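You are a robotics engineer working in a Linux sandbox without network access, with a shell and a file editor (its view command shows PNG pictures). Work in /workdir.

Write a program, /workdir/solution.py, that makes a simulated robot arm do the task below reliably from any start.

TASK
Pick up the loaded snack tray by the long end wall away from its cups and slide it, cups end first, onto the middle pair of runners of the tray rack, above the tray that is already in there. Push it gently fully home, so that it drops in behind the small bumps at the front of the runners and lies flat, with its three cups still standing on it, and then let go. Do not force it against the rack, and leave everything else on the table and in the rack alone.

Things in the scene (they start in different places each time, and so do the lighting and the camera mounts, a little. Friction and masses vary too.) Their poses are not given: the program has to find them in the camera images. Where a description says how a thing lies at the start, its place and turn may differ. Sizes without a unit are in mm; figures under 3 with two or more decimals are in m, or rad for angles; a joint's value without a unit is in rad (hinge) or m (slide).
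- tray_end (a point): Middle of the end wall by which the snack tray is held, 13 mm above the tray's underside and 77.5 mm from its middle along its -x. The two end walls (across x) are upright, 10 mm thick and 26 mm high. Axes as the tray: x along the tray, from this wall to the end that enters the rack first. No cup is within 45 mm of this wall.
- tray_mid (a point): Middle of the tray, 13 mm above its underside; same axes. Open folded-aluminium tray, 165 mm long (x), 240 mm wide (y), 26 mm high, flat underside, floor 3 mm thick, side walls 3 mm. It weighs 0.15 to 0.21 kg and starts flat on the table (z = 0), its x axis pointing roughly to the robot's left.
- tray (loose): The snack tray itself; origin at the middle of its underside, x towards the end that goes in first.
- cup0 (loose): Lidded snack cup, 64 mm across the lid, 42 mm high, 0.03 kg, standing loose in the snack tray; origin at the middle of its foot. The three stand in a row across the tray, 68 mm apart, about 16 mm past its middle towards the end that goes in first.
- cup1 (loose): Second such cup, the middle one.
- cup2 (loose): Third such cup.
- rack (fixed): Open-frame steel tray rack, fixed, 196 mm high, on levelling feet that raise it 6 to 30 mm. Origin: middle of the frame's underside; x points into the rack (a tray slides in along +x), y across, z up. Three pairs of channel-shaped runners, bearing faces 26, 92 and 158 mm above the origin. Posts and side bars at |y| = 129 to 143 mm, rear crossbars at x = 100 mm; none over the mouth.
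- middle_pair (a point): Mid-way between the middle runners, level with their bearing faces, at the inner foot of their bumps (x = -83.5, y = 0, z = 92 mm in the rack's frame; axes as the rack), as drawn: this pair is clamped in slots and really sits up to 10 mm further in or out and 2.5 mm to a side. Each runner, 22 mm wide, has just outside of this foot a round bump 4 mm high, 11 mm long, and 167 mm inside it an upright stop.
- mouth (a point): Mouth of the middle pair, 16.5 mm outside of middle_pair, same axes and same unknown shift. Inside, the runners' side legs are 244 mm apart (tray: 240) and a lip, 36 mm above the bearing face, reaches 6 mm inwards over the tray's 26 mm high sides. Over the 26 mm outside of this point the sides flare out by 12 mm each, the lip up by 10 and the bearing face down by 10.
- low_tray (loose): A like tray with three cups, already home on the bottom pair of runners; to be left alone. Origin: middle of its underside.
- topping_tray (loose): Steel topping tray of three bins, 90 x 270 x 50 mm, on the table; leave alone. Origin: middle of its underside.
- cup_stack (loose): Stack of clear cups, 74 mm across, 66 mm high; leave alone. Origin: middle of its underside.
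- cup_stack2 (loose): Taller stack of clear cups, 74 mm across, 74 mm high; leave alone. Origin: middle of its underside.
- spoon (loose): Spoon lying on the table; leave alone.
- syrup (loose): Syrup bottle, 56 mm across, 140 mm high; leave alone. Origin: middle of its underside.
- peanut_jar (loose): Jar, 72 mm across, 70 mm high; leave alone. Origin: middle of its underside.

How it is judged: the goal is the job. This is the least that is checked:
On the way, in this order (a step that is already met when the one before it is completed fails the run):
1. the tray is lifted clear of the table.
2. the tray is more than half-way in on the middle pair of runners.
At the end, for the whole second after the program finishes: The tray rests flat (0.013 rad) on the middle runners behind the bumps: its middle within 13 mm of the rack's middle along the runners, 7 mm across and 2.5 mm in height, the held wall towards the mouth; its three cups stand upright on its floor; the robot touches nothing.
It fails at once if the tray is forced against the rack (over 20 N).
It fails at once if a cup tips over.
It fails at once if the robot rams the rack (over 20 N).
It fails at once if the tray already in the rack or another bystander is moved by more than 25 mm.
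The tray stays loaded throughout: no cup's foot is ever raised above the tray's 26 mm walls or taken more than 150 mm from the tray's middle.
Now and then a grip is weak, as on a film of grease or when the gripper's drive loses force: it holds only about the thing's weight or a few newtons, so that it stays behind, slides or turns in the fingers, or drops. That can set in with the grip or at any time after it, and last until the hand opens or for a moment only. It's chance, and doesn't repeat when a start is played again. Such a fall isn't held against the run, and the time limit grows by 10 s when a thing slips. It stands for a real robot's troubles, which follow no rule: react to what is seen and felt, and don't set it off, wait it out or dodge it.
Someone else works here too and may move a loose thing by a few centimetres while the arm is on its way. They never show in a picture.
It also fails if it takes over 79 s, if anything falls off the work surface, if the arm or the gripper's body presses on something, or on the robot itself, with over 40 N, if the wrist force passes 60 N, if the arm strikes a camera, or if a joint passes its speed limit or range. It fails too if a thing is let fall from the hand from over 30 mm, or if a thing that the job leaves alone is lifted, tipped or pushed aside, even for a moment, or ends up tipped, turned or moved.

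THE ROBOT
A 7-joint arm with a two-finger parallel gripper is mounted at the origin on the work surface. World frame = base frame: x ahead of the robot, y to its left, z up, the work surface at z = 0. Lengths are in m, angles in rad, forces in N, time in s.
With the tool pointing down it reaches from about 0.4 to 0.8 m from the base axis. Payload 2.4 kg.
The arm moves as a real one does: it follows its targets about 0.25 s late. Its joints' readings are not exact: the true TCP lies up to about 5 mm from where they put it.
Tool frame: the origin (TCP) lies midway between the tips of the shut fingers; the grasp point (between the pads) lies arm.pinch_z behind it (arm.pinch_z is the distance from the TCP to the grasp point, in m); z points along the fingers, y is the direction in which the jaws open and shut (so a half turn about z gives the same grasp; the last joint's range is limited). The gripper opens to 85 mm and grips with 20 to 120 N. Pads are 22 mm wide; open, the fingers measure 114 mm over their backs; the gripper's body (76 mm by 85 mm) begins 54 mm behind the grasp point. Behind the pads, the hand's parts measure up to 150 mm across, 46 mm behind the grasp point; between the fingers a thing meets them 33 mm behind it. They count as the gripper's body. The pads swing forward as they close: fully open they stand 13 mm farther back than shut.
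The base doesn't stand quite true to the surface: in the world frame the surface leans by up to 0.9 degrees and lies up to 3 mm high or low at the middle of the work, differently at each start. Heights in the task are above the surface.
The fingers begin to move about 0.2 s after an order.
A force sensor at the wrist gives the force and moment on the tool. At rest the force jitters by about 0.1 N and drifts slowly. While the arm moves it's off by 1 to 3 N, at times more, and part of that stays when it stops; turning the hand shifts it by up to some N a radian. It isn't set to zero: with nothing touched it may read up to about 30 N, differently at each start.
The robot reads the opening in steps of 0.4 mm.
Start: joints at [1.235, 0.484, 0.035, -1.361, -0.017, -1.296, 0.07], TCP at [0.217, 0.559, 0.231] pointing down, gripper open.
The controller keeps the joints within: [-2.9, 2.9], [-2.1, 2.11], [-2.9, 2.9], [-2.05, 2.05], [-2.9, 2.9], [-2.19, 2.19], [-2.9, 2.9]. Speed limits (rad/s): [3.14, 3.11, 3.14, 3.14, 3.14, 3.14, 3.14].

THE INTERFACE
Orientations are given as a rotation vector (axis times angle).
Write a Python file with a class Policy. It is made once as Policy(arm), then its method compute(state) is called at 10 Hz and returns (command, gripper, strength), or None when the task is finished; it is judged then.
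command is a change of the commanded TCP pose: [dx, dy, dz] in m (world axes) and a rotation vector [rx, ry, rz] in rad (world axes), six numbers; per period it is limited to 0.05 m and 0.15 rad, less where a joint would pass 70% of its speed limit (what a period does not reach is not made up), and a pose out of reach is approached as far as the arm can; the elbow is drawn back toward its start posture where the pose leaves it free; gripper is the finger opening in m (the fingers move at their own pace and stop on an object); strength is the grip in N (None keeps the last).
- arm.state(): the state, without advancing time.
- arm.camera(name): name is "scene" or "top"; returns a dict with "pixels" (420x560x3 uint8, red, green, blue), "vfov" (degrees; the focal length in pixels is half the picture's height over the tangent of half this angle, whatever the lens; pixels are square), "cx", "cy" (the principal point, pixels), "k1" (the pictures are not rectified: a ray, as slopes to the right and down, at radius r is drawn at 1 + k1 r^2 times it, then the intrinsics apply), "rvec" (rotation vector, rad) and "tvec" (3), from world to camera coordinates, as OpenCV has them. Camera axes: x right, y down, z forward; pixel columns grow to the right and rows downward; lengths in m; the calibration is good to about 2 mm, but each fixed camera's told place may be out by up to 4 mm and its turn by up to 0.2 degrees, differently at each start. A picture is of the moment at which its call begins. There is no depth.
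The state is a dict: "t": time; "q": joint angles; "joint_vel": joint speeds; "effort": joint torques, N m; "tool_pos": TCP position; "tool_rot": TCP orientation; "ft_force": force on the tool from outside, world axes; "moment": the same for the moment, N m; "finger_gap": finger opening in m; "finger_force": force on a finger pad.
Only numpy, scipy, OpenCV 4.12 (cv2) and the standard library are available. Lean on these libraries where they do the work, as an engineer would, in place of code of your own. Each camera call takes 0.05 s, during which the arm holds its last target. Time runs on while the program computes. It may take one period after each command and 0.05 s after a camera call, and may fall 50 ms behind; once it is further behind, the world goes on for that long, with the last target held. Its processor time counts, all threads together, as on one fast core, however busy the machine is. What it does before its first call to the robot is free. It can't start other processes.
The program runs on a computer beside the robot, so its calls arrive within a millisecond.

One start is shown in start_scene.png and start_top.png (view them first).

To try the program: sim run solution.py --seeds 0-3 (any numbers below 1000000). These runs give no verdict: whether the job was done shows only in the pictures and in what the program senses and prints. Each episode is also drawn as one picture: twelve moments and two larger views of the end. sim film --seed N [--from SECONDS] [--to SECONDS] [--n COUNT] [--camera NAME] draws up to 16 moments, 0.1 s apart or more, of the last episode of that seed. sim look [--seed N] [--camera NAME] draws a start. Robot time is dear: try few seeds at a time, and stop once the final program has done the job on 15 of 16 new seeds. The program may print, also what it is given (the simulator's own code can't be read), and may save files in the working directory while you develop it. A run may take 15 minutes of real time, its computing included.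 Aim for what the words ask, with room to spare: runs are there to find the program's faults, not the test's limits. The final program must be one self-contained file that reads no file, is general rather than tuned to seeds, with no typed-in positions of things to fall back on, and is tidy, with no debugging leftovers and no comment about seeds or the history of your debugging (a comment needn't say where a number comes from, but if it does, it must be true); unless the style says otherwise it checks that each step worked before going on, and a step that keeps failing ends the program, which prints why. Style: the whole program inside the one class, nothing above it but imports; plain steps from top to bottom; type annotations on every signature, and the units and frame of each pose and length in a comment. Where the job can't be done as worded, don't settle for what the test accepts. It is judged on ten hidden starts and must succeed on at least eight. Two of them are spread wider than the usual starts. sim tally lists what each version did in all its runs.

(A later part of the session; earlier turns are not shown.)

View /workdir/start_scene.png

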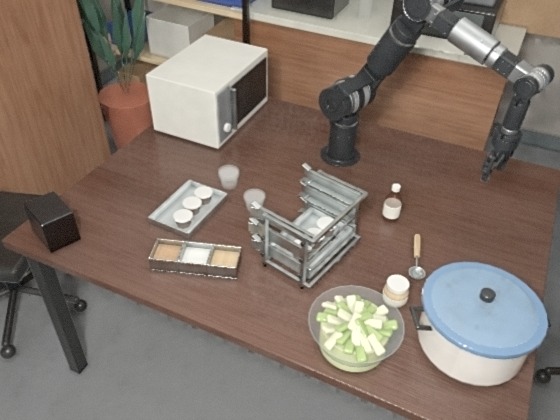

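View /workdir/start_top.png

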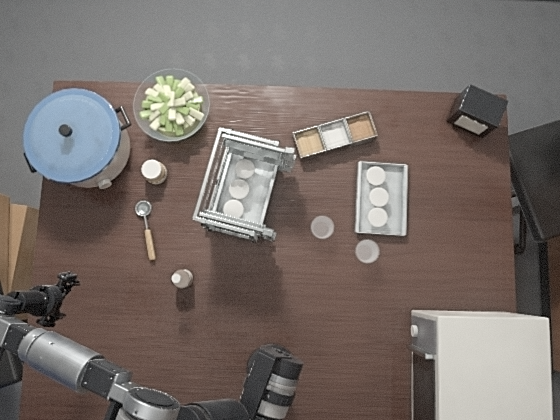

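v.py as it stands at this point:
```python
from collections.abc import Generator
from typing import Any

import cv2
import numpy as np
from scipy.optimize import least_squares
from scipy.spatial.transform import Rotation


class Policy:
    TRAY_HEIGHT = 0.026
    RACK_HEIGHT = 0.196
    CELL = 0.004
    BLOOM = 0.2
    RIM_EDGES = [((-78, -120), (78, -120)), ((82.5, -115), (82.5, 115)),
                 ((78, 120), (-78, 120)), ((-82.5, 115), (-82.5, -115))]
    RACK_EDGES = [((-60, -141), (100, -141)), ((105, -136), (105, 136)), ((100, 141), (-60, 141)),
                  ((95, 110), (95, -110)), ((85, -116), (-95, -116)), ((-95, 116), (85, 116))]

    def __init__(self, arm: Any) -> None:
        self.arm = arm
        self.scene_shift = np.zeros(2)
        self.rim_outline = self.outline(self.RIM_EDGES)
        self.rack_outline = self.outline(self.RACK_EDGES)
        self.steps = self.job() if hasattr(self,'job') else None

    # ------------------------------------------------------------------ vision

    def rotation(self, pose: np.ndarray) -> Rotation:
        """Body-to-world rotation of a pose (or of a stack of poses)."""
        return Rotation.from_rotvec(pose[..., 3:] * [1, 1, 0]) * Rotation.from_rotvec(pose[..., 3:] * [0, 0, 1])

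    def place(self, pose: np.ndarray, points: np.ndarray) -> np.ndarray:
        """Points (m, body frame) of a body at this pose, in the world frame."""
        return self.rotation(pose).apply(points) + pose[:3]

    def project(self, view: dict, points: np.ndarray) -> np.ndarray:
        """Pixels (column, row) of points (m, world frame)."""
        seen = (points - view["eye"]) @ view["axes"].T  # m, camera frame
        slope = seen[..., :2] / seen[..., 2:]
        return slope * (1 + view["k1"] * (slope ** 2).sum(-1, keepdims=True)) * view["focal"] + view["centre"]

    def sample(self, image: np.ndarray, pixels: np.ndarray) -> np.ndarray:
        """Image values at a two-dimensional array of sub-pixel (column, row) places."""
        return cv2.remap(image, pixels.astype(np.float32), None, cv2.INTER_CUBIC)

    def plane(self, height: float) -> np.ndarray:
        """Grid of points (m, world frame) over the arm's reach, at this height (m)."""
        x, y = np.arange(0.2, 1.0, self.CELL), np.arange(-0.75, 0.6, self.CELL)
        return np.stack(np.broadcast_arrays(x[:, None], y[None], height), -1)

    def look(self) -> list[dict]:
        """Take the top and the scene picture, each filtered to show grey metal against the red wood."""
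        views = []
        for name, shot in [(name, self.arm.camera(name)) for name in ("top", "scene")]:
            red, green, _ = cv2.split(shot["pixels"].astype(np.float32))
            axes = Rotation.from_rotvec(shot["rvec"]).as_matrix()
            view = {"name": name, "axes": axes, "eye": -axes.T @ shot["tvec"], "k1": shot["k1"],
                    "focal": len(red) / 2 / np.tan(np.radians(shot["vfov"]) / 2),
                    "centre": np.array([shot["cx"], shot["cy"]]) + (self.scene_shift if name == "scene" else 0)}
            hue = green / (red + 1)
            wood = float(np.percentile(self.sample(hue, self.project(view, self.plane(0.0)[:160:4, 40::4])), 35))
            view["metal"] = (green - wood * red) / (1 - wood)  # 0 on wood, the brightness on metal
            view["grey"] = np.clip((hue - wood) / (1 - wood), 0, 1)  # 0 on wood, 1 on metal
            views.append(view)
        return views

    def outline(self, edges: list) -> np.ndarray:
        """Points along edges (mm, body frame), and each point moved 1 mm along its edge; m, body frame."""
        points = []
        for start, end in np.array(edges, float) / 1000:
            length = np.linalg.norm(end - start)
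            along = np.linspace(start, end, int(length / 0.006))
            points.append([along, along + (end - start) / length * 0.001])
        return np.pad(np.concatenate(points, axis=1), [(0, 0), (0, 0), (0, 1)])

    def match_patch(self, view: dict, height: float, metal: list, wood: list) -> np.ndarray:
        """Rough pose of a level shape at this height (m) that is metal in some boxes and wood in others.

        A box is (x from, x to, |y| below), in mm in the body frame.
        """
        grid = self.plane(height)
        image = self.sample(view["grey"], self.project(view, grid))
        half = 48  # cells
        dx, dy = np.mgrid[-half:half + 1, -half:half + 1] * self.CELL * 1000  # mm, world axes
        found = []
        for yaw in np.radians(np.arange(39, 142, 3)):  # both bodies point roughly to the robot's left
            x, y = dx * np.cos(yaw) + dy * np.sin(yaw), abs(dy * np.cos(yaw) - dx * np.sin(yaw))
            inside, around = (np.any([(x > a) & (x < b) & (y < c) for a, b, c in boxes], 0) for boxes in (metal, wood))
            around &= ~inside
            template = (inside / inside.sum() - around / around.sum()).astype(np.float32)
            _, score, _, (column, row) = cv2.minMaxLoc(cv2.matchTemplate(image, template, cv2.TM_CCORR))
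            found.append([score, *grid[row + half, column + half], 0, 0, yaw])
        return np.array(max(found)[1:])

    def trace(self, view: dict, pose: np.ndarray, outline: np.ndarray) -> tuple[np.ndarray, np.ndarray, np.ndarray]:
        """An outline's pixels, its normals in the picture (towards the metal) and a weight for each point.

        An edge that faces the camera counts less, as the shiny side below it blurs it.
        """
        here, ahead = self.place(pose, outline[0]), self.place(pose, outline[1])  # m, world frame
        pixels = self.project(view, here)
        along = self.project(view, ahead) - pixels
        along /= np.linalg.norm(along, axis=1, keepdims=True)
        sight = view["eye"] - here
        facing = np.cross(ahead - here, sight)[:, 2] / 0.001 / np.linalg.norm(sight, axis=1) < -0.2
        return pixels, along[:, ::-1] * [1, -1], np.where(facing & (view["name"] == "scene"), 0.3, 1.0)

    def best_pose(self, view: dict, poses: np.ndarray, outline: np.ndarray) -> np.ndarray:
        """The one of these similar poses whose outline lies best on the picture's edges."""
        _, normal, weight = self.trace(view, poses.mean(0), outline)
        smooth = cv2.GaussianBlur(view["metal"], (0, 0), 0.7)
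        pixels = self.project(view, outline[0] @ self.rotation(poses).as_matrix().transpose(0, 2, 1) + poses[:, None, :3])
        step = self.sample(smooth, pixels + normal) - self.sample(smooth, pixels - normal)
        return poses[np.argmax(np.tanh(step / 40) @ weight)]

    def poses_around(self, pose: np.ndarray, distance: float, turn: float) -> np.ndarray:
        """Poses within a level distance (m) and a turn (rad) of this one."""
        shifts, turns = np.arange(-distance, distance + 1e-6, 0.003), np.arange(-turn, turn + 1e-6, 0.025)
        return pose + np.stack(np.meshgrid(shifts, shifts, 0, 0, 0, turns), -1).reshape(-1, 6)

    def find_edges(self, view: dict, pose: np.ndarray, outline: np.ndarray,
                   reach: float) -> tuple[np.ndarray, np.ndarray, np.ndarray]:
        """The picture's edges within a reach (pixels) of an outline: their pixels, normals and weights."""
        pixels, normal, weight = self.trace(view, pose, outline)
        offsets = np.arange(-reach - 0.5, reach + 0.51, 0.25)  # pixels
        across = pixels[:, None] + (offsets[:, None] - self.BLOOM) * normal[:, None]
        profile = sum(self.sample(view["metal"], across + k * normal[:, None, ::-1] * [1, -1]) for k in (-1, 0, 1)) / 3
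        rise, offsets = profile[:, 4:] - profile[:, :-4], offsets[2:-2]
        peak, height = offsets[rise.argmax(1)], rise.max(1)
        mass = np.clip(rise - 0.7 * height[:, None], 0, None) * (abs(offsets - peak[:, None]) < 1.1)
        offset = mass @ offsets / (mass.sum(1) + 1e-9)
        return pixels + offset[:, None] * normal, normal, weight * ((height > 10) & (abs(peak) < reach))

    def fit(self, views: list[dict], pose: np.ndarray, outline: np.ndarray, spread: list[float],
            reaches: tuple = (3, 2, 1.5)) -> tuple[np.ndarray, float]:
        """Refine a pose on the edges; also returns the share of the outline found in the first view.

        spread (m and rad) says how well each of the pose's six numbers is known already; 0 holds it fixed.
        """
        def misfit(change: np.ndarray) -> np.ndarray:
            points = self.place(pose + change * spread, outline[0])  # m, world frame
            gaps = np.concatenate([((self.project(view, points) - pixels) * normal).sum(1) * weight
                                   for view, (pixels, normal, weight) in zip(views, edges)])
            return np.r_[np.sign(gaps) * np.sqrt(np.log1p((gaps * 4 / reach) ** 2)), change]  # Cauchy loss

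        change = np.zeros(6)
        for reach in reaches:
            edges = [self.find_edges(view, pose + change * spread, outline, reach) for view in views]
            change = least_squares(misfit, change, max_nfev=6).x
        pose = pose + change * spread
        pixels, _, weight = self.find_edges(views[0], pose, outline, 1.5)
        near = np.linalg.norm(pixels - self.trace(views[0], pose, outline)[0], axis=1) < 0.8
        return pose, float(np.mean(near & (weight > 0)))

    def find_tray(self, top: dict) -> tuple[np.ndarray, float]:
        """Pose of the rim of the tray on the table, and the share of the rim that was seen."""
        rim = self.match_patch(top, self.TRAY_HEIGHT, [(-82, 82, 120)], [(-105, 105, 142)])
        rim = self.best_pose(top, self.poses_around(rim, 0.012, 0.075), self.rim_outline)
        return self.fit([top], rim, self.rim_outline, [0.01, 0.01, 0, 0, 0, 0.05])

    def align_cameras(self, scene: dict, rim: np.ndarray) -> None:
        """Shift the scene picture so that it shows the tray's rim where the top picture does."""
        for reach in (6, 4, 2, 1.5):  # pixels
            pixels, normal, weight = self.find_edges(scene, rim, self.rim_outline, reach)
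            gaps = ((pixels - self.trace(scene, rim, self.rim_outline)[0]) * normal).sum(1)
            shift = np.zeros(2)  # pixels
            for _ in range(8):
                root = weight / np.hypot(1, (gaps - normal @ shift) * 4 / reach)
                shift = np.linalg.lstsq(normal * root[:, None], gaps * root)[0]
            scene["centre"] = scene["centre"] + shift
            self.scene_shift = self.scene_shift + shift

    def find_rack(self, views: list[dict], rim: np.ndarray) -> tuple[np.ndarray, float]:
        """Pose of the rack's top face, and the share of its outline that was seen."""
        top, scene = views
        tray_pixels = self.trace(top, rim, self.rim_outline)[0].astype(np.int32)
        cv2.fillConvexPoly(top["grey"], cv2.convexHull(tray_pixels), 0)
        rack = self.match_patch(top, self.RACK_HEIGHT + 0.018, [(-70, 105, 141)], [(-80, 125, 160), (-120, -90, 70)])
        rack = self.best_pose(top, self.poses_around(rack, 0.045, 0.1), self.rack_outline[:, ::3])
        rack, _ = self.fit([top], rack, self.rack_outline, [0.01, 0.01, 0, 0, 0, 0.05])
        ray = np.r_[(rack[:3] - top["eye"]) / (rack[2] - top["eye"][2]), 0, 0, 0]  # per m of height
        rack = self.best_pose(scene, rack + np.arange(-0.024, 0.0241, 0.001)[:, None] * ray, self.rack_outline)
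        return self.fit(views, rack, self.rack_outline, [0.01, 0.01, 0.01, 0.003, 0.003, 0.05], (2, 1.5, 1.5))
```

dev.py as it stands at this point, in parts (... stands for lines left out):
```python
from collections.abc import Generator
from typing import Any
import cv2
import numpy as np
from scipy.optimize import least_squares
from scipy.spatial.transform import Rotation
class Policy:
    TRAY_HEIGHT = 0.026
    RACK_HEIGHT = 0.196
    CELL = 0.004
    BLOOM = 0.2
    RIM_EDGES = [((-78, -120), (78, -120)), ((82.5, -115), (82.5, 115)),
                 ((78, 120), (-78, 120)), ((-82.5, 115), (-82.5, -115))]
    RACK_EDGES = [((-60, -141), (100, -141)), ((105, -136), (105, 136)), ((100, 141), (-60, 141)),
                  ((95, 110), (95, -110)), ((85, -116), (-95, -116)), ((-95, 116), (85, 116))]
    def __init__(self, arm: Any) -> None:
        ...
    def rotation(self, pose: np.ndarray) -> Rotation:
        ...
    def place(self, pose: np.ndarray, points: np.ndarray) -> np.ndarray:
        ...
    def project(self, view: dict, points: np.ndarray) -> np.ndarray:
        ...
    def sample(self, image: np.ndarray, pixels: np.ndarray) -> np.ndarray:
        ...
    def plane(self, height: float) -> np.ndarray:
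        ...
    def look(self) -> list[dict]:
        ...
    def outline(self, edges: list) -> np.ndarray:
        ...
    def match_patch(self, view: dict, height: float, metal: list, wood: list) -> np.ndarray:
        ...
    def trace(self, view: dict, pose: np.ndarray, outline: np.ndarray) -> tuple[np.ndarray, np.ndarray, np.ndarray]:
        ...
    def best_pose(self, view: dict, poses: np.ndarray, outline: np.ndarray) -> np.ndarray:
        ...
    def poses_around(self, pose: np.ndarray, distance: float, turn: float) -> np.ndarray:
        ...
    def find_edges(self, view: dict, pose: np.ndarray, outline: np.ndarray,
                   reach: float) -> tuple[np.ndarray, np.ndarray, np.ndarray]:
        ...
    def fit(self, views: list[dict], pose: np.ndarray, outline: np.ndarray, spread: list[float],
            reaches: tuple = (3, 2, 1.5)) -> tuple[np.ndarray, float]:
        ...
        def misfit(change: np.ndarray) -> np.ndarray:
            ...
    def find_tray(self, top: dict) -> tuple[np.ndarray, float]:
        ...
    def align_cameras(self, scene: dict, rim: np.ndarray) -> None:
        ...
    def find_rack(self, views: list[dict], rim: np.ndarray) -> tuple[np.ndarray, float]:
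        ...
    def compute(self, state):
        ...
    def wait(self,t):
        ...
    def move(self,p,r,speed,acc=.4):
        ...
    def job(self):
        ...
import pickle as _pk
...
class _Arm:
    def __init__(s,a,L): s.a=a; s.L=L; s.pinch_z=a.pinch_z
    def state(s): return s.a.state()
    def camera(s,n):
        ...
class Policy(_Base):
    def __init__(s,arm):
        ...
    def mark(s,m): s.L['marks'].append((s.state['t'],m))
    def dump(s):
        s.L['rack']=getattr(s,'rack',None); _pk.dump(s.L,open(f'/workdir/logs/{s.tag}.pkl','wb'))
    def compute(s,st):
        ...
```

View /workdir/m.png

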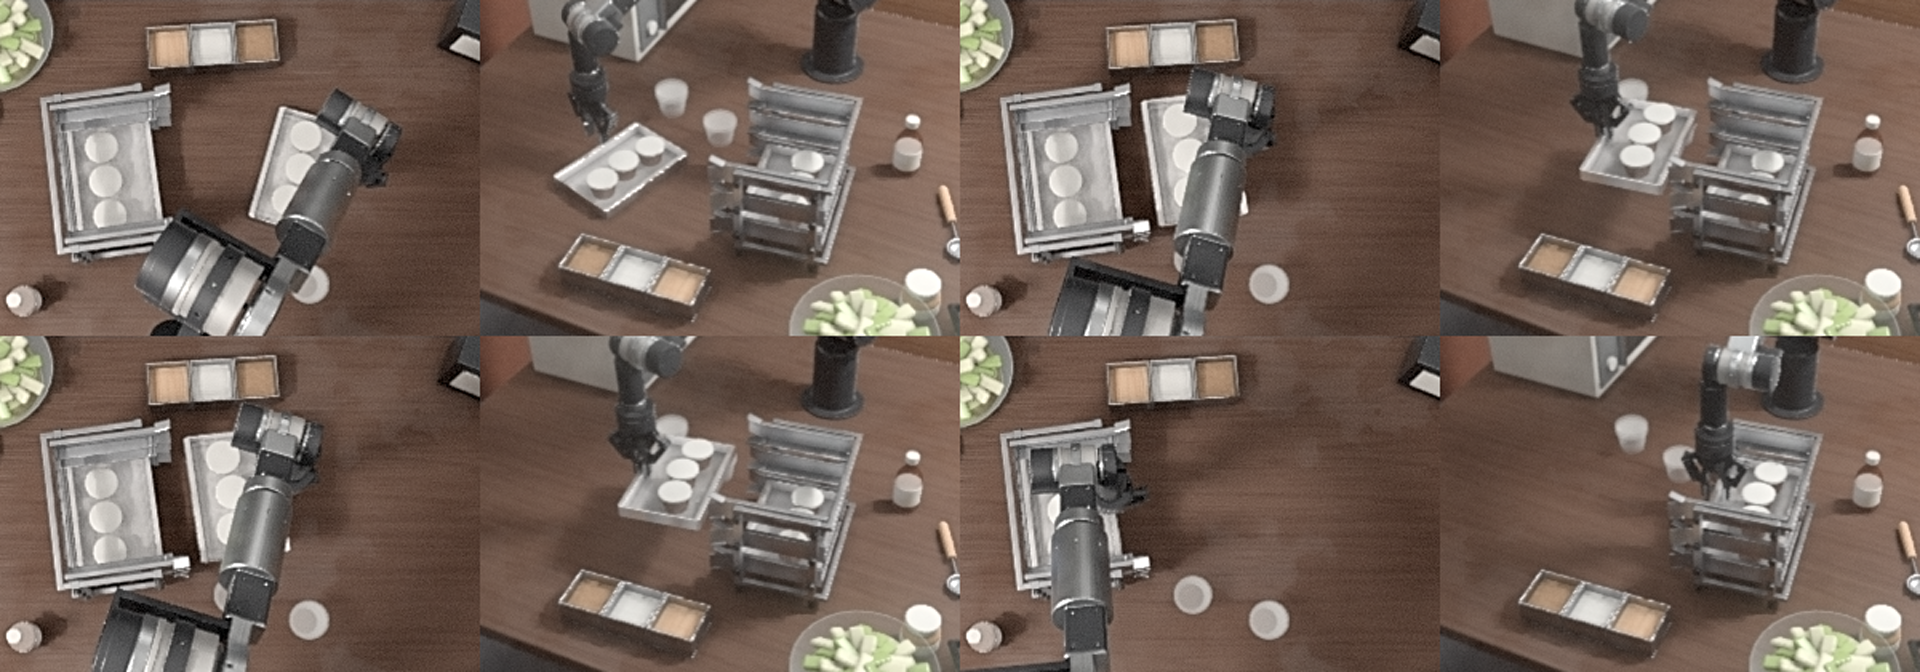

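```bash
cd /workdir; cat > head.txt <<'E'
from collections.abc import Generator
from typing import Any

import cv2
import numpy as np
from scipy.optimize import least_squares
from scipy.spatial.transform import Rotation


class Policy:
    """Slides the loaded snack tray onto the middle runners of the rack; job() lists the steps.

    Lengths are in m, angles in rad, forces in N and times in s unless a comment says otherwise.
    A pose is [x, y, z, tilt about x, tilt about y, yaw] in the world frame. The tray's pose ("rim") is that of
    the middle of its rim, the rack's that of the middle of its top face; both have the task's axes.
    The runner frame has the rack's axes, its origin in the rack's middle, level with the middle bearing faces.
    Every step is a generator that yields once per control period.
    """

    class Slip(Exception):
        """The grip has given way; the tray has to be taken anew."""

    class Failure(Exception):
        """The job cannot go on."""

    Step = Generator[None, None, Any]

    PERIOD = 0.1  # s
    TRAY_HEIGHT = 0.026  # m, tray frame: rim above the underside
    TRAY_HALF = np.array([0.0825, 0.120])  # m, tray frame: half the length and half the width
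    WALL_X = -0.0775  # m, tray frame: middle of the held wall
    RACK_HEIGHT = 0.196  # m, rack frame: top face above the frame's underside
    RUNNER_HEIGHT = 0.092  # m, rack frame: middle bearing faces above the frame's underside

    # Places of the tray's leading end; m, along x of the runner frame. They allow for the runners' unknown shift.
    STAGING_X = -0.160  # where the tray is lined up
    CLEAR_X = -0.142  # just clear of the flared mouths
    RESTING_X = -0.110  # over the runners
    BALANCED_X = 0.015  # the runners carry the tray without the hand
    HOME_X = (0.067, 0.102)  # the stops are met within this range
    SLIDE_SPEEDS = ([-0.140, -0.120, -0.075, -0.060, 0.045, 0.065],  # m/s at these places: slow at bumps and stops
                    [0.025, 0.011, 0.011, 0.028, 0.028, 0.007])
    RIDE_HEIGHT = 0.007  # m, runner frame: the tray's underside, mid-way between bumps and lips

    OPEN = 0.042  # m, finger opening astride the wall
    EASED = 0.018  # m, finger opening that frees the wall
    GRIP = 100.0  # N
    HAND_DOWN = Rotation.from_matrix([[0, -1, 0], [-1, 0, 0], [0, 0, -1]])  # tool in the tray frame, jaws along x

    CELL = 0.004  # m, grid of the rough search
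    BLOOM = 0.2  # pixels by which bright metal spreads in a picture
    # Edges of upward faces, with the metal to their left; mm, (x, y) in the tray's and the rack's frame.
    RIM_EDGES = [((-78, -120), (78, -120)), ((82.5, -115), (82.5, 115)),
                 ((78, 120), (-78, 120)), ((-82.5, 115), (-82.5, -115))]
    RACK_EDGES = [((-60, -141), (100, -141)), ((100, 141), (-60, 141)),  # side bars
                  ((105, -136), (105, 136)), ((95, 110), (95, -110)),  # rear crossbar
                  ((85, -116), (-95, -116)), ((-95, 116), (85, 116))]  # lips of the top runners

    def __init__(self, arm: Any) -> None:
        self.arm = arm
        self.rim_outline = self.outline(self.RIM_EDGES)  # m, tray frame
        self.rack_outline = self.outline(self.RACK_EDGES)  # m, rack frame
        self.scene_shift = np.zeros(2)  # pixels, makes the scene camera agree with the top camera
        self.rack = np.zeros(6)  # pose, found by survey()
        self.lead = 0.0  # m, along the runners from the TCP to the tray's leading end
        self.held_gap = 0.0  # m, finger opening on the wall
        self.state = arm.state()
        self.goal = np.array(self.state["tool_pos"])  # m, world frame: commanded TCP
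        self.goal_rot = Rotation.from_rotvec(self.state["tool_rot"])  # world frame: commanded orientation
        self.opening = self.OPEN  # m, commanded
        self.steps = self.job()

    def compute(self, state: dict) -> tuple[np.ndarray, float, float] | None:
        """Advance the job by one period and send the change of the commanded pose (m and rad, world axes)."""
        self.state = state
        goal, goal_rot = self.goal, self.goal_rot
        try:
            next(self.steps)
        except StopIteration:
            return None
        except self.Failure as reason:
            print(f"Stopped: {reason}.")
            return None
        return np.r_[self.goal - goal, (self.goal_rot * goal_rot.inv()).as_rotvec()], self.opening, self.GRIP

E
cat > motion.txt <<'E'
    # ------------------------------------------------------------------ the job

    def job(self) -> Step:
        """The whole task, from top to bottom."""
        rim = yield from self.survey()
        for _ in range(4):
            rim = yield from self.approach(rim)
            if not (yield from self.straddle_wall(rim)):
                continue
            pickup = self.goal, self.goal_rot  # m, world frame
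            try:
                yield from self.grip_and_lift(rim)
                yield from self.carry_to_mouth()
                yield from self.line_up()
                yield from self.slide_in()
                break
            except self.Slip as reason:
                print(f"Taking the tray anew: {reason}.")
                rim = yield from self.recover(*pickup)
        else:
            raise self.Failure("no firm grip on the tray in four tries")
        yield from self.lower_onto_runners()
        yield from self.press_home()
        yield from self.let_go()
        self.check_home()

    def survey(self) -> Step:
        """Find the tray and the rack; returns the tray's pose."""
        for _ in range(3):
            top, scene = self.look()
            rim, tray_seen = self.find_tray(top)
            if tray_seen > 0.6:
                self.align_cameras(scene, rim)
                self.rack, rack_seen = self.find_rack([top, scene], rim)
                if rack_seen > 0.6:
                    return rim
            yield from self.wait(0.3)
        raise self.Failure("cannot find the tray and the rack")

    def approach(self, rim: np.ndarray) -> Step:
        """Hover over the wall and look again, as the tray may have been moved; returns its pose."""
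        if np.linalg.norm(self.goal[:2] - rim[:2]) > 0.2:
            height = self.rack[2] + 0.09  # m, world frame: clear of the rack and all else
            yield from self.move(np.r_[self.goal[:2], height], self.goal_rot, 0.4)
            above = np.r_[self.over_wall(rim, 0.0)[:2], height]  # m, world frame
            outward = np.r_[self.goal[:2] + above[:2], 0]  # the path bows away from the base
            yield from self.move(above, self.rotation(rim) * self.HAND_DOWN, 0.55, bow=0.1 * outward)
        for _ in range(4):
            yield from self.move(self.over_wall(rim, 0.035), self.rotation(rim) * self.HAND_DOWN, 0.3)
            yield from self.wait(0.4)
            found, seen = self.refind_tray(self.look(), rim)
            if seen < 0.45:
                continue
            moved, rim = np.linalg.norm(self.over_wall(found, 0.0) - self.over_wall(rim, 0.0)), found
            if moved < 0.005:
                return rim
        raise self.Failure("cannot see the tray lying still on the table")

    def straddle_wall(self, rim: np.ndarray) -> Step:
        """Lower the open fingers either side of the wall to just above the tray's floor; returns success."""
        yield from self.move(self.over_wall(rim, 0.014), self.rotation(rim) * self.HAND_DOWN, 0.08)
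        yield from self.wait(0.2)
        touched = yield from self.descend(0.055, 0.012, 3.5)
        floor = self.state["tool_pos"][2]  # m, world frame
        if not touched or floor > rim[2] - 0.009:
            print("The fingers did not find the tray's floor.")
            yield from self.move(self.over_wall(rim, 0.035), self.goal_rot, 0.08)
            return False
        self.goal = np.r_[self.goal[:2], floor + 0.0025]
        yield from self.wait(0.5)
        return True

    def grip_and_lift(self, rim: np.ndarray) -> Step:
        """Close on the wall, lift a little, and check that the hand carries the tray's weight and leverage."""
        empty = yield from self.mean_wrench(0.2)
        self.opening = 0.0
        yield from self.wait(0.8)
        self.held_gap = self.state["finger_gap"]
        if not 0.005 < self.held_gap < 0.014:
            raise self.Slip("the fingers did not close on the wall")
        corners = self.place(rim, np.c_[self.TRAY_HALF * [[1, 1], [1, -1]], [0, 0]])  # m, world frame
        overlap = max(0.0, self.to_runner(corners)[:, 0].max() - self.CLEAR_X)  # m, under the rack's mouths
        yield from self.carry(self.goal + self.rack_axes().apply([-overlap, 0, 0.018]), self.goal_rot, 0.05)
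        yield from self.wait(0.3)
        load = (yield from self.mean_wrench(0.2)) - empty
        leverage = self.rotation(rim).inv().apply(load[3:])[1]  # N m, about the tray's y
        if -load[2] < 1.2 or leverage < 0.1:
            raise self.Slip("the tray did not come up with the hand")

    def carry_to_mouth(self) -> Step:
        """Raise the tray above the things on the table, then bring it in front of the middle runners."""
        staging = self.from_runner([self.STAGING_X - self.TRAY_HALF[0] + self.WALL_X, 0, self.RIDE_HEIGHT + 0.007])
        yield from self.carry(np.r_[self.goal[:2], staging[2]], self.goal_rot, 0.15)
        yield from self.carry(staging, self.rack_axes() * self.HAND_DOWN, 0.15, bow=self.rack_axes().apply([-0.02, 0, 0]))

    def line_up(self) -> Step:
        """See how the tray hangs in the hand, and bring it square to the runners at the height it rides at."""
        yield from self.wait(0.5)
        self.check_grip()
        tool, tool_rot = self.state["tool_pos"], Rotation.from_rotvec(self.state["tool_rot"])  # m, world frame
        views = self.look()
        rim = np.r_[tool + self.rack_axes().apply([-self.WALL_X, 0, 0.019]), self.rack[3:]]
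        rim = self.best_pose(views, self.poses_around(rim, 0.018, 0.05, 0.012), self.rim_outline[:, ::3])
        rim, seen = self.fit(views, rim, self.rim_outline, [0.01, 0.01, 0.01, 0.02, 0.02, 0.05])
        turn = self.rack_axes() * self.rotation(rim).inv()  # world frame
        if seen < 0.4 or turn.magnitude() > 0.1:
            raise self.Slip("the tray is not level in the hand")
        middle = self.from_runner([self.STAGING_X - self.TRAY_HALF[0], 0, self.RIDE_HEIGHT + self.TRAY_HEIGHT])
        target = middle + turn.apply(tool - rim[:3])  # m, world frame
        self.lead = self.STAGING_X - self.to_runner(target)[0]
        yield from self.carry(target, turn * tool_rot, 0.04)
        yield from self.wait(0.3)

    def slide_in(self) -> Step:
        """Slide the tray along the runners up to the stops, giving way sideways and in height to what is felt."""
        free = yield from self.mean_wrench(0.2)
        axes, snags = self.rack_axes(), 0
        while True:
            front = self.to_runner(self.state["tool_pos"])[0] + self.lead  # m, runner frame
            force = axes.inv().apply(self.state["ft_force"] - free[:3])  # N, runner axes
            if front < self.RESTING_X or self.state["finger_gap"] < 0.004:
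                self.check_grip()
            elif front > self.BALANCED_X and not self.grip_is_firm():
                return  # press_home() needs no grip
            if front > self.HOME_X[1]:
                return
            if force[0] < -5 and front > self.HOME_X[0]:
                self.shift(self.to_runner(self.state["tool_pos"])[0] - self.to_runner(self.goal)[0], 0, 0)
                return
            if force[0] < -5 or np.linalg.norm(force) > 11:
                snags += 1
                self.goal = self.state["tool_pos"]
                self.shift(-0.005, np.clip(0.001 * force[1], -0.002, 0.002), 0.002 if force[2] > -1 else -0.002)
                yield from self.wait(0.6)
                if snags > 5:
                    raise self.Failure("the tray keeps catching on the runners")
                continue
            rub = force - np.clip(force, -0.8, 0.8)  # N, beyond the sensor's noise
            speed = np.interp(self.to_runner(self.goal)[0] + self.lead, *self.SLIDE_SPEEDS)
            give = np.clip(0.0012 * rub, -0.005, 0.005)  # m/s, runner axes
            self.shift(*self.PERIOD * np.r_[speed / (1 + (rub[1:] ** 2).sum() / 9), give[1:]])
            yield

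    def lower_onto_runners(self) -> Step:
        """Lower the tray until the runners carry it."""
        yield from self.wait(0.3)
        if not (yield from self.descend(0.02, 0.006, 4.0)):
            raise self.Failure("the runners were not felt under the tray")
        self.goal = np.r_[self.goal[:2], self.state["tool_pos"][2] + 0.001]

    def press_home(self) -> Step:
        """Ease the grip and press with the outer finger, so the tray squares up and drops in behind the bumps."""
        self.opening = self.EASED
        yield from self.wait(0.7)
        free = yield from self.mean_wrench(0.2)
        while True:
            play = (self.state["finger_gap"] - self.held_gap) / 2  # m, that the finger trails the wall's old place
            front = self.to_runner(self.state["tool_pos"])[0] + self.lead - play  # m, runner frame
            push = -self.rack_axes().inv().apply(self.state["ft_force"] - free[:3])[0]
            if push > 5 or front > self.HOME_X[1]:
                break
            self.shift(0.7 * self.PERIOD * np.interp(front + 0.005, *self.SLIDE_SPEEDS), 0, 0)
            yield
        self.goal = self.state["tool_pos"]
        self.shift(-play, 0, 0)
        yield from self.wait(0.2)
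        if not self.HOME_X[0] < front <= self.HOME_X[1]:
            raise self.Failure("the stops were not felt where they should be")

    def let_go(self) -> Step:
        """Open, rise out of the rack and move out of the cameras' way."""
        self.opening = 0.034
        yield from self.wait(0.5)
        if self.state["finger_gap"] < 0.028:
            raise self.Failure("the hand did not open")
        yield from self.move(self.goal + self.rack_axes().apply([0, 0, 0.06]), self.goal_rot, 0.1)
        yield from self.move(self.goal + self.rack_axes().apply([-0.22, 0, 0.06]), self.goal_rot, 0.3)
        yield from self.wait(0.4)

    def check_home(self) -> None:
        """See that the tray lies between the middle runners, where the stops were felt."""
        ends = self.outline([((82.5, -85), (82.5, 85)), ((-82.5, 85), (-82.5, -85))])  # the sides are hidden
        top, _ = self.look()
        rim = np.r_[self.from_runner([0, 0, self.TRAY_HEIGHT]), self.rack[3:]]
        along = np.r_[self.rack_axes().apply([1, 0, 0]), 0, 0, 0]
        rim = self.best_pose([top], rim + np.arange(-0.03, 0.03, 0.001)[:, None] * along, ends)
        rim, seen = self.fit([top], rim, ends, [0.003, 0.003, 0, 0, 0, 0.05], (1.5, 1.5))
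        if seen < 0.4 or abs(self.to_runner(rim[:3])[0]) > 0.015 or abs(rim[5] - self.rack[5]) > 0.03:
            raise self.Failure("the tray is not seen at home in the rack")
        print("The tray is home.")

    def recover(self, pickup: np.ndarray, pickup_rot: Rotation) -> Step:
        """Put the tray back if it is still in the hand (pickup: m, world frame), open, and find it; returns its pose."""
        if self.state["finger_gap"] > 0.004:
            if np.linalg.norm(self.goal[:2] - pickup[:2]) > 0.02:
                back = self.rack_axes().apply([-0.03, 0, 0])  # m, world frame
                yield from self.move(np.r_[pickup[:2], self.goal[2]], pickup_rot, 0.2, bow=back)
            yield from self.move(np.r_[pickup[:2], min(self.goal[2], pickup[2] + 0.015)], pickup_rot, 0.15)
            yield from self.wait(0.2)
            yield from self.descend(self.goal[2] - pickup[2], 0.02, 6.0)
        self.opening = self.OPEN
        yield from self.wait(0.6)
        yield from self.move(np.r_[self.goal[:2], max(self.goal[2], 0.12)], self.goal_rot, 0.2)
        yield from self.move(self.goal + self.rack_axes().apply([-0.12, 0, 0.06]), self.goal_rot, 0.3)
        yield from self.wait(0.4)
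        views = self.look()
        rim, seen = self.refind_tray(views, self.find_tray(views[0])[0])
        if seen < 0.45:
            raise self.Failure("the tray is not lying flat on the table")
        return rim

    # ------------------------------------------------------------------ moving and feeling

    def wait(self, duration: float) -> Step:
        """Hold the commanded pose."""
        for _ in range(round(duration / self.PERIOD)):
            yield

    def move(self, target: np.ndarray, target_rot: Rotation, speed: float, bow: np.ndarray | float = 0.0) -> Step:
        """Move the TCP smoothly to a pose (m, world frame); bow (m, world axes) displaces the path's middle."""
        start, start_rot = self.goal, self.goal_rot
        turn, distance = (target_rot * start_rot.inv()).as_rotvec(), np.linalg.norm(target - start)
        acceleration, turn_speed = 3 * speed, 0.9  # m/s^2 and rad/s; these and the speed are peaks
        duration = np.pi * max(distance / speed / 2, np.sqrt(distance / acceleration / 2), np.linalg.norm(turn) / turn_speed / 2)
        for phase in np.linspace(0, np.pi, int(duration / self.PERIOD) + 2)[1:]:
            share = (1 - np.cos(phase)) / 2
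            self.goal = start + share * (target - start) + np.sin(np.pi * share) * bow
            self.goal_rot = Rotation.from_rotvec(share * turn) * start_rot
            yield

    def carry(self, target: np.ndarray, target_rot: Rotation, speed: float, bow: np.ndarray | float = 0.0) -> Step:
        """As move(), while watching the grip and feeling for obstacles."""
        before = self.state["ft_force"]
        for _ in self.move(target, target_rot, speed, bow):
            yield
            self.check_grip()
            if np.linalg.norm(self.state["ft_force"] - before) > 14:
                self.goal = self.state["tool_pos"]
                raise self.Slip("the tray met an obstacle")

    def shift(self, along: float, across: float, up: float) -> None:
        """Shift the commanded TCP (m, runner axes)."""
        self.goal = self.goal + self.rack_axes().apply([along, across, up])

    def descend(self, depth: float, speed: float, force: float) -> Step:
        """Go down by at most a depth (m) until the upward force has grown by this much; returns whether it has."""
        before = self.state["ft_force"][2]
        for _ in range(int(depth / speed / self.PERIOD)):
            self.goal = self.goal - [0, 0, speed * self.PERIOD]
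            yield
            if self.state["ft_force"][2] - before > force:
                self.goal = np.r_[self.goal[:2], self.state["tool_pos"][2]]
                return True
        return False

    def mean_wrench(self, duration: float) -> Step:
        """Hold still; returns the mean force and moment (N and N m, world axes)."""
        readings = []
        for _ in self.wait(duration):
            yield
            readings.append(np.r_[self.state["ft_force"], self.state["moment"]])
        return np.mean(readings, axis=0)

    def grip_is_firm(self) -> bool:
        """Whether the fingers still squeeze the wall as they did on closing."""
        return abs(self.state["finger_gap"] - self.held_gap) < 0.0015 and self.state["finger_force"] > 0.4 * self.GRIP

    def check_grip(self) -> None:
        """Raise Slip unless the grip is firm."""
        if not self.grip_is_firm():
            raise self.Slip("the grip gave way")

    # ------------------------------------------------------------------ frames

    def rack_axes(self) -> Rotation:
        """Rotation from the runner frame to the world frame."""
        return self.rotation(self.rack)

    def from_runner(self, point: list[float]) -> np.ndarray:
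        """A point (m, runner frame) in the world frame."""
        return self.place(self.rack, np.add(point, [0, 0, self.RUNNER_HEIGHT - self.RACK_HEIGHT]))

    def to_runner(self, points: np.ndarray) -> np.ndarray:
        """Points (m, world frame) in the runner frame."""
        return self.rack_axes().inv().apply(points - self.from_runner([0, 0, 0]))

    def over_wall(self, rim: np.ndarray, height: float) -> np.ndarray:
        """The point (m, world frame) at a height (m) above the middle of the held wall's top."""
        return self.place(rim, np.array([self.WALL_X, 0, height]))

E
python3 - <<'E'
s=open('vision.txt').read()
a=s.index('    def rotation');b=s.index('    def project')
fr=s[a:b]; s=s[:a]+s[b:]
m=open('motion.txt').read().replace('    def rack_axes',fr+'    def rack_axes',1)
a=s.index('    def best_pose');b=s.index('    def find_edges')
s=s[:a]+'''    def best_pose(self, views: list[dict], poses: np.ndarray, outline: np.ndarray) -> np.ndarray:
        """The one of these similar poses (under 32767 of them) whose outline lies best on the pictures' edges."""
        points = outline[0] @ self.rotation(poses).as_matrix().transpose(0, 2, 1) + poses[:, None, :3]  # m, world frame
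        score = np.zeros(len(poses))
        for view in views:
            _, normal, weight = self.trace(view, poses.mean(0), outline)
            smooth, pixels = cv2.GaussianBlur(view["metal"], (0, 0), 0.7), self.project(view, points)
            score += np.tanh((self.sample(smooth, pixels + normal) - self.sample(smooth, pixels - normal)) / 40) @ weight
        return poses[score.argmax()]

    def poses_around(self, pose: np.ndarray, distance: float, turn: float, rise: float = 0.0) -> np.ndarray:
        """Poses within a level distance (m), a turn (rad) and a rise or fall (m) of this one."""
        shifts, turns, rises = (np.linspace(-span, span, 2 * round(span / step) + 1)
                                for span, step in ((distance, 0.004), (turn, 0.035), (rise, 0.004)))
        return pose + np.stack(np.meshgrid(shifts, shifts, rises, 0, 0, turns), -1).reshape(-1, 6)

'''+s[b:]
s=s.replace('self.best_pose(top,','self.best_pose([top],').replace('self.best_pose(scene,','self.best_pose([scene],')
s=s.replace('''        pixels, _, weight = self.find_edges(views[0], pose, outline, 1.5)
        near = np.linalg.norm(pixels - self.trace(views[0], pose, outline)[0], axis=1) < 0.8
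        return pose, float(np.mean(near & (weight > 0)))
''','''        found = []
        for view in views:
            pixels, _, weight = self.find_edges(view, pose, outline, 1.5)
            found.append((weight > 0) & (np.linalg.norm(pixels - self.trace(view, pose, outline)[0], axis=1) < 1))
        return pose, float(np.mean(found))
''').replace("outline found in the first view","outline that was seen")
s=s.replace('''    def align_cameras''','''    def refind_tray(self, views: list[dict], rim: np.ndarray) -> tuple[np.ndarray, float]:
        """As find_tray(), near an earlier pose and with both cameras, as the arm hides part of the tray."""
        rim = self.best_pose(views, self.poses_around(rim, 0.06, 0.28), self.rim_outline[:, ::4])
        return self.fit(views, rim, self.rim_outline, [0.01, 0.01, 0, 0, 0, 0.05])

    def align_cameras''').replace("0.003, 0.003, 0.05], (2, 1.5, 1.5)","0.005, 0.005, 0.05], (2, 1.5, 1.5)")
open('solution.py','w').write(open('head.txt').read()+m+s)
E
cat > wrap.txt <<'E'


import pickle as _pk, inspect as _in
np.set_printoptions(suppress=True,linewidth=200,precision=4)
_Base=Policy
class _Arm:
    def __init__(s,a,L): s.a=a; s.L=L; s.pinch_z=a.pinch_z
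    def state(s): return s.a.state()
    def camera(s,n):
        c=s.a.camera(n); s.L['cams'].append((s.L['log'][-1][0]['t'] if s.L['log'] else 0,n,c)); return c
class Policy(_Base):
    def __init__(s,arm):
        s.L={'cams':[],'log':[],'marks':[]}; s.tag=None; s.cur=None; s.acc=[]; super().__init__(_Arm(arm,s.L))
    def fit(s,*a):
        p,q=super().fit(*a)
        if s.rack.any() and len(a[0][0]): print('   fit t%.1f'%s.state['t'],(s.to_runner(p[:3])*1e3-[0,0,26]).round(1),np.degrees((s.rack_axes().inv()*s.rotation(p)).as_rotvec()).round(2),round(q,2),'tcp->',(s.rack_axes().inv().apply(p[:3]-s.state['tool_pos'])*1e3).round(1))
        return p,q
    def dump(s):
        s.L['rack']=s.rack; _pk.dump(s.L,open(f'/workdir/logs/{s.tag}.pkl','wb'))
    def compute(s,st):
        if s.tag is None: s.tag='%05d'%(abs(st['ft_force']).sum()*1000); print('tag',s.tag)
        r=super().compute(st)
        g=s.steps.gi_yieldfrom; n=g.__name__ if g is not None else None
        if s.rack.any(): s.acc.append(s.rack_axes().inv().apply(st['ft_force']))
        if n!=s.cur:
            if s.cur in('straddle_wall','slide_in','lower_onto_runners','press_home','let_go','recover','carry_to_mouth'):
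                F=np.array(s.acc)-s.acc[0]
                print('%.1f %s tcp'%(st['t'],s.cur),(s.to_runner(st['tool_pos'])*1e3).round(1),'front %.1f'%((s.to_runner(st['tool_pos'])[0]+s.lead)*1e3),'F',F.min(0).round(1),F.max(0).round(1))
            s.L['marks'].append((st['t'],n)); s.cur=n; s.acc=[]
        s.L['log'].append((st,s.goal.copy(),s.goal_rot.as_rotvec()))
        if r is None or len(s.L['log'])%10==0: s.dump()
        return r
E
cat solution.py wrap.txt > dev.py; sim run dev.py --seeds 1-4
```

```text
seed 1: ran (18.12 s, 0.53 s of it while the program computed)
  peaks (forces smoothed over 0.04 s; joint_speed as a share of its limit): {'wrist_N': 8.6, 'joint_speed': 0.29}
  printed:
    tag 16418
       fit t5.3 [-401.6 -115.  -103.5] [-0.69 -0.03 20.57] 0.81 tcp-> [ 57.9  17.2 -37. ]
    The fingers did not find the tray's floor.
    7.9 straddle_wall tcp [-459.5 -132.   -47.5] front -459.5 F [-1.9 -0.5 -0.8] [0.5 0.5 8.3]
       fit t8.4 [-401.6 -115.1 -103.5] [-0.69 -0.03 20.6 ] 0.81 tcp-> [ 58.1  17.3 -35.7]
    The fingers did not find the tray's floor.
    10.9 straddle_wall tcp [-459.5 -132.2  -47.5] front -459.5 F [-1.6 -0.6 -0.8] [0.3 0.3 7.9]
       fit t11.4 [-401.7 -114.9 -103.5] [-0.69 -0.03 20.59] 0.81 tcp-> [ 57.9  17.3 -35.5]
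    The fingers did not find the tray's floor.
    13.9 straddle_wall tcp [-459.8 -132.   -47.4] front -459.8 F [-1.4 -0.4 -0. ] [0.5 1.  9.1]
       fit t14.4 [-401.7 -114.9 -103.5] [-0.69 -0.03 20.6 ] 0.82 tcp-> [ 57.8  17.1 -35.4]
    The fingers did not find the tray's floor.
    Stopped: no firm grip on the tray in four tries.
    16.8 straddle_wall tcp [-459.6 -132.1  -47.4] front -459.6 F [-2.3 -0.3 -0.4] [0.  1.1 9. ]
seed 2: ran (24.23 s, 0.43 s of it while the program computed)
  peaks (forces smoothed over 0.04 s; joint_speed as a share of its limit): {'wrist_N': 16.07, 'joint_speed': 0.33}
  printed:
    tag 19602
       fit t5.5 [-417.6  112.2 -110.6] [0.4  0.82 6.51] 0.85 tcp-> [ 59.6   4.4 -37.3]
    The fingers did not find the tray's floor.
    9.5 straddle_wall tcp [-477.1  107.7  -54.2] front -477.1 F [-0.7 -0.5 -1. ] [ 2.6  1.5 13.7]
       fit t10.0 [-418.3  111.7 -110.6] [0.4  0.82 6.55] 0.82 tcp-> [ 58.8   4.2 -36.4]
    The fingers did not find the tray's floor.
    14.0 straddle_wall tcp [-477.8  107.   -54.2] front -477.8 F [-0.5 -0.5 -0.4] [ 3.   2.  15.8]
       fit t14.5 [-418.8  111.5 -110.6] [0.4  0.82 6.6 ] 0.83 tcp-> [ 58.8   4.3 -36.2]
    The fingers did not find the tray's floor.
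    18.5 straddle_wall tcp [-478.3  106.7  -54.2] front -478.3 F [-0.6 -0.2 -0.2] [ 3.   2.1 15.6]
       fit t19.0 [-419.1  111.2 -110.6] [0.4  0.81 6.69] 0.81 tcp-> [ 58.9   4.4 -36.2]
    The fingers did not find the tray's floor.
    Stopped: no firm grip on the tray in four tries.
    22.9 straddle_wall tcp [-478.8  106.5  -54.2] front -478.8 F [-0.8 -0.6 -0.2] [ 2.4  1.8 16.2]
seed 3: ran (38.78 s, 0.28 s of it while the program computed)
  peaks (forces smoothed over 0.04 s; joint_speed as a share of its limit): {'wrist_N': 23.97, 'joint_speed': 0.3}
  printed:
    tag 05724
       fit t5.2 [-354.7   52.  -104. ] [ 0.66 -0.34 12.07] 0.83 tcp-> [ 65.1  11.5 -36.2]
    10.7 straddle_wall tcp [-419.4   41.3 -103.8] front -419.4 F [-0.5 -0.4 -0.3] [ 3.   4.2 23.7]
    15.4 carry_to_mouth tcp [-324.7    7.3   14.9] front -324.7 F [-1. -1. -1.] [0.7 0.6 1.3]
       fit t15.9 [-233.1    2.5   12.6] [-0.39  0.07 -0.03] 0.7 tcp-> [76.9 -2.9 23.7]
    30.4 slide_in tcp [-81.5   1.8  10. ] front 77.9 F [-5.3 -5.8 -0.4] [0.4 0.4 1.1]
    32.4 lower_onto_runners tcp [-81.3   0.8   3.2] front 78.1 F [-15.9  -0.4   0. ] [0.  2.4 6.2]
    34.3 press_home tcp [-77.2   1.2   5. ] front 82.2 F [ 0.  -5.6 -5.9] [8.9 0.  0. ]
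       fit t37.4 [-7.9 -0.1 -0. ] [-0.    0.    0.09] 0.98 tcp-> [282.6  -6.6 -99.4]
    The tray is home.
    37.4 let_go tcp [-290.5    6.5  125.4] front -131.1 F [ 0.  -3.5 -1.3] [15.9  3.   1.6]
seed 4: ran (21.22 s, 0.52 s of it while the program computed)
  peaks (forces smoothed over 0.04 s; joint_speed as a share of its limit): {'wrist_N': 20.99, 'joint_speed': 0.29}
  printed:
    tag 17601
       fit t5.2 [-332.7  -20.4 -113.3] [-0.79 -0.13 22.  ] 0.83 tcp-> [ 54.   17.7 -37.2]
    The fingers did not find the tray's floor.
    8.6 straddle_wall tcp [-386.6  -38.1  -57.3] front -386.6 F [-0.8 -0.5 -0.9] [ 3.2  5.1 18.9]
       fit t9.1 [-332.9  -20.8 -113.3] [-0.79 -0.13 22.14] 0.79 tcp-> [ 53.8  17.5 -35.9]
    The fingers did not find the tray's floor.
    12.3 straddle_wall tcp [-386.8  -38.8  -57.3] front -386.8 F [-0.1 -0.7 -0.5] [ 3.7  4.7 17.1]
       fit t12.8 [-333.1  -20.8 -113.3] [-0.79 -0.13 22.12] 0.79 tcp-> [ 53.6  17.9 -35.7]
    The fingers did not find the tray's floor.
    16.1 straddle_wall tcp [-387.2  -38.7  -57.3] front -387.2 F [-0.6 -0.4 -0.4] [ 3.1  4.  17.3]
       fit t16.6 [-333.1  -20.9 -113.3] [-0.79 -0.13 22.14] 0.79 tcp-> [ 53.9  17.6 -35.7]
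    The fingers did not find the tray's floor.
    Stopped: no firm grip on the tray in four tries.
    19.9 straddle_wall tcp [-387.   -38.9  -57.3] front -387.0 F [-0.2 -0.8 -0.1] [ 3.2  4.6 18.1]
seed 1 drawn, picture: /workdir/pics/film_17_1.png
seed 2 drawn, picture: /workdir/pics/film_17_2.png
seed 3 drawn, picture: /workdir/pics/film_17_3.png
seed 4 drawn, picture: /workdir/pics/film_17_4.png
4 run
```

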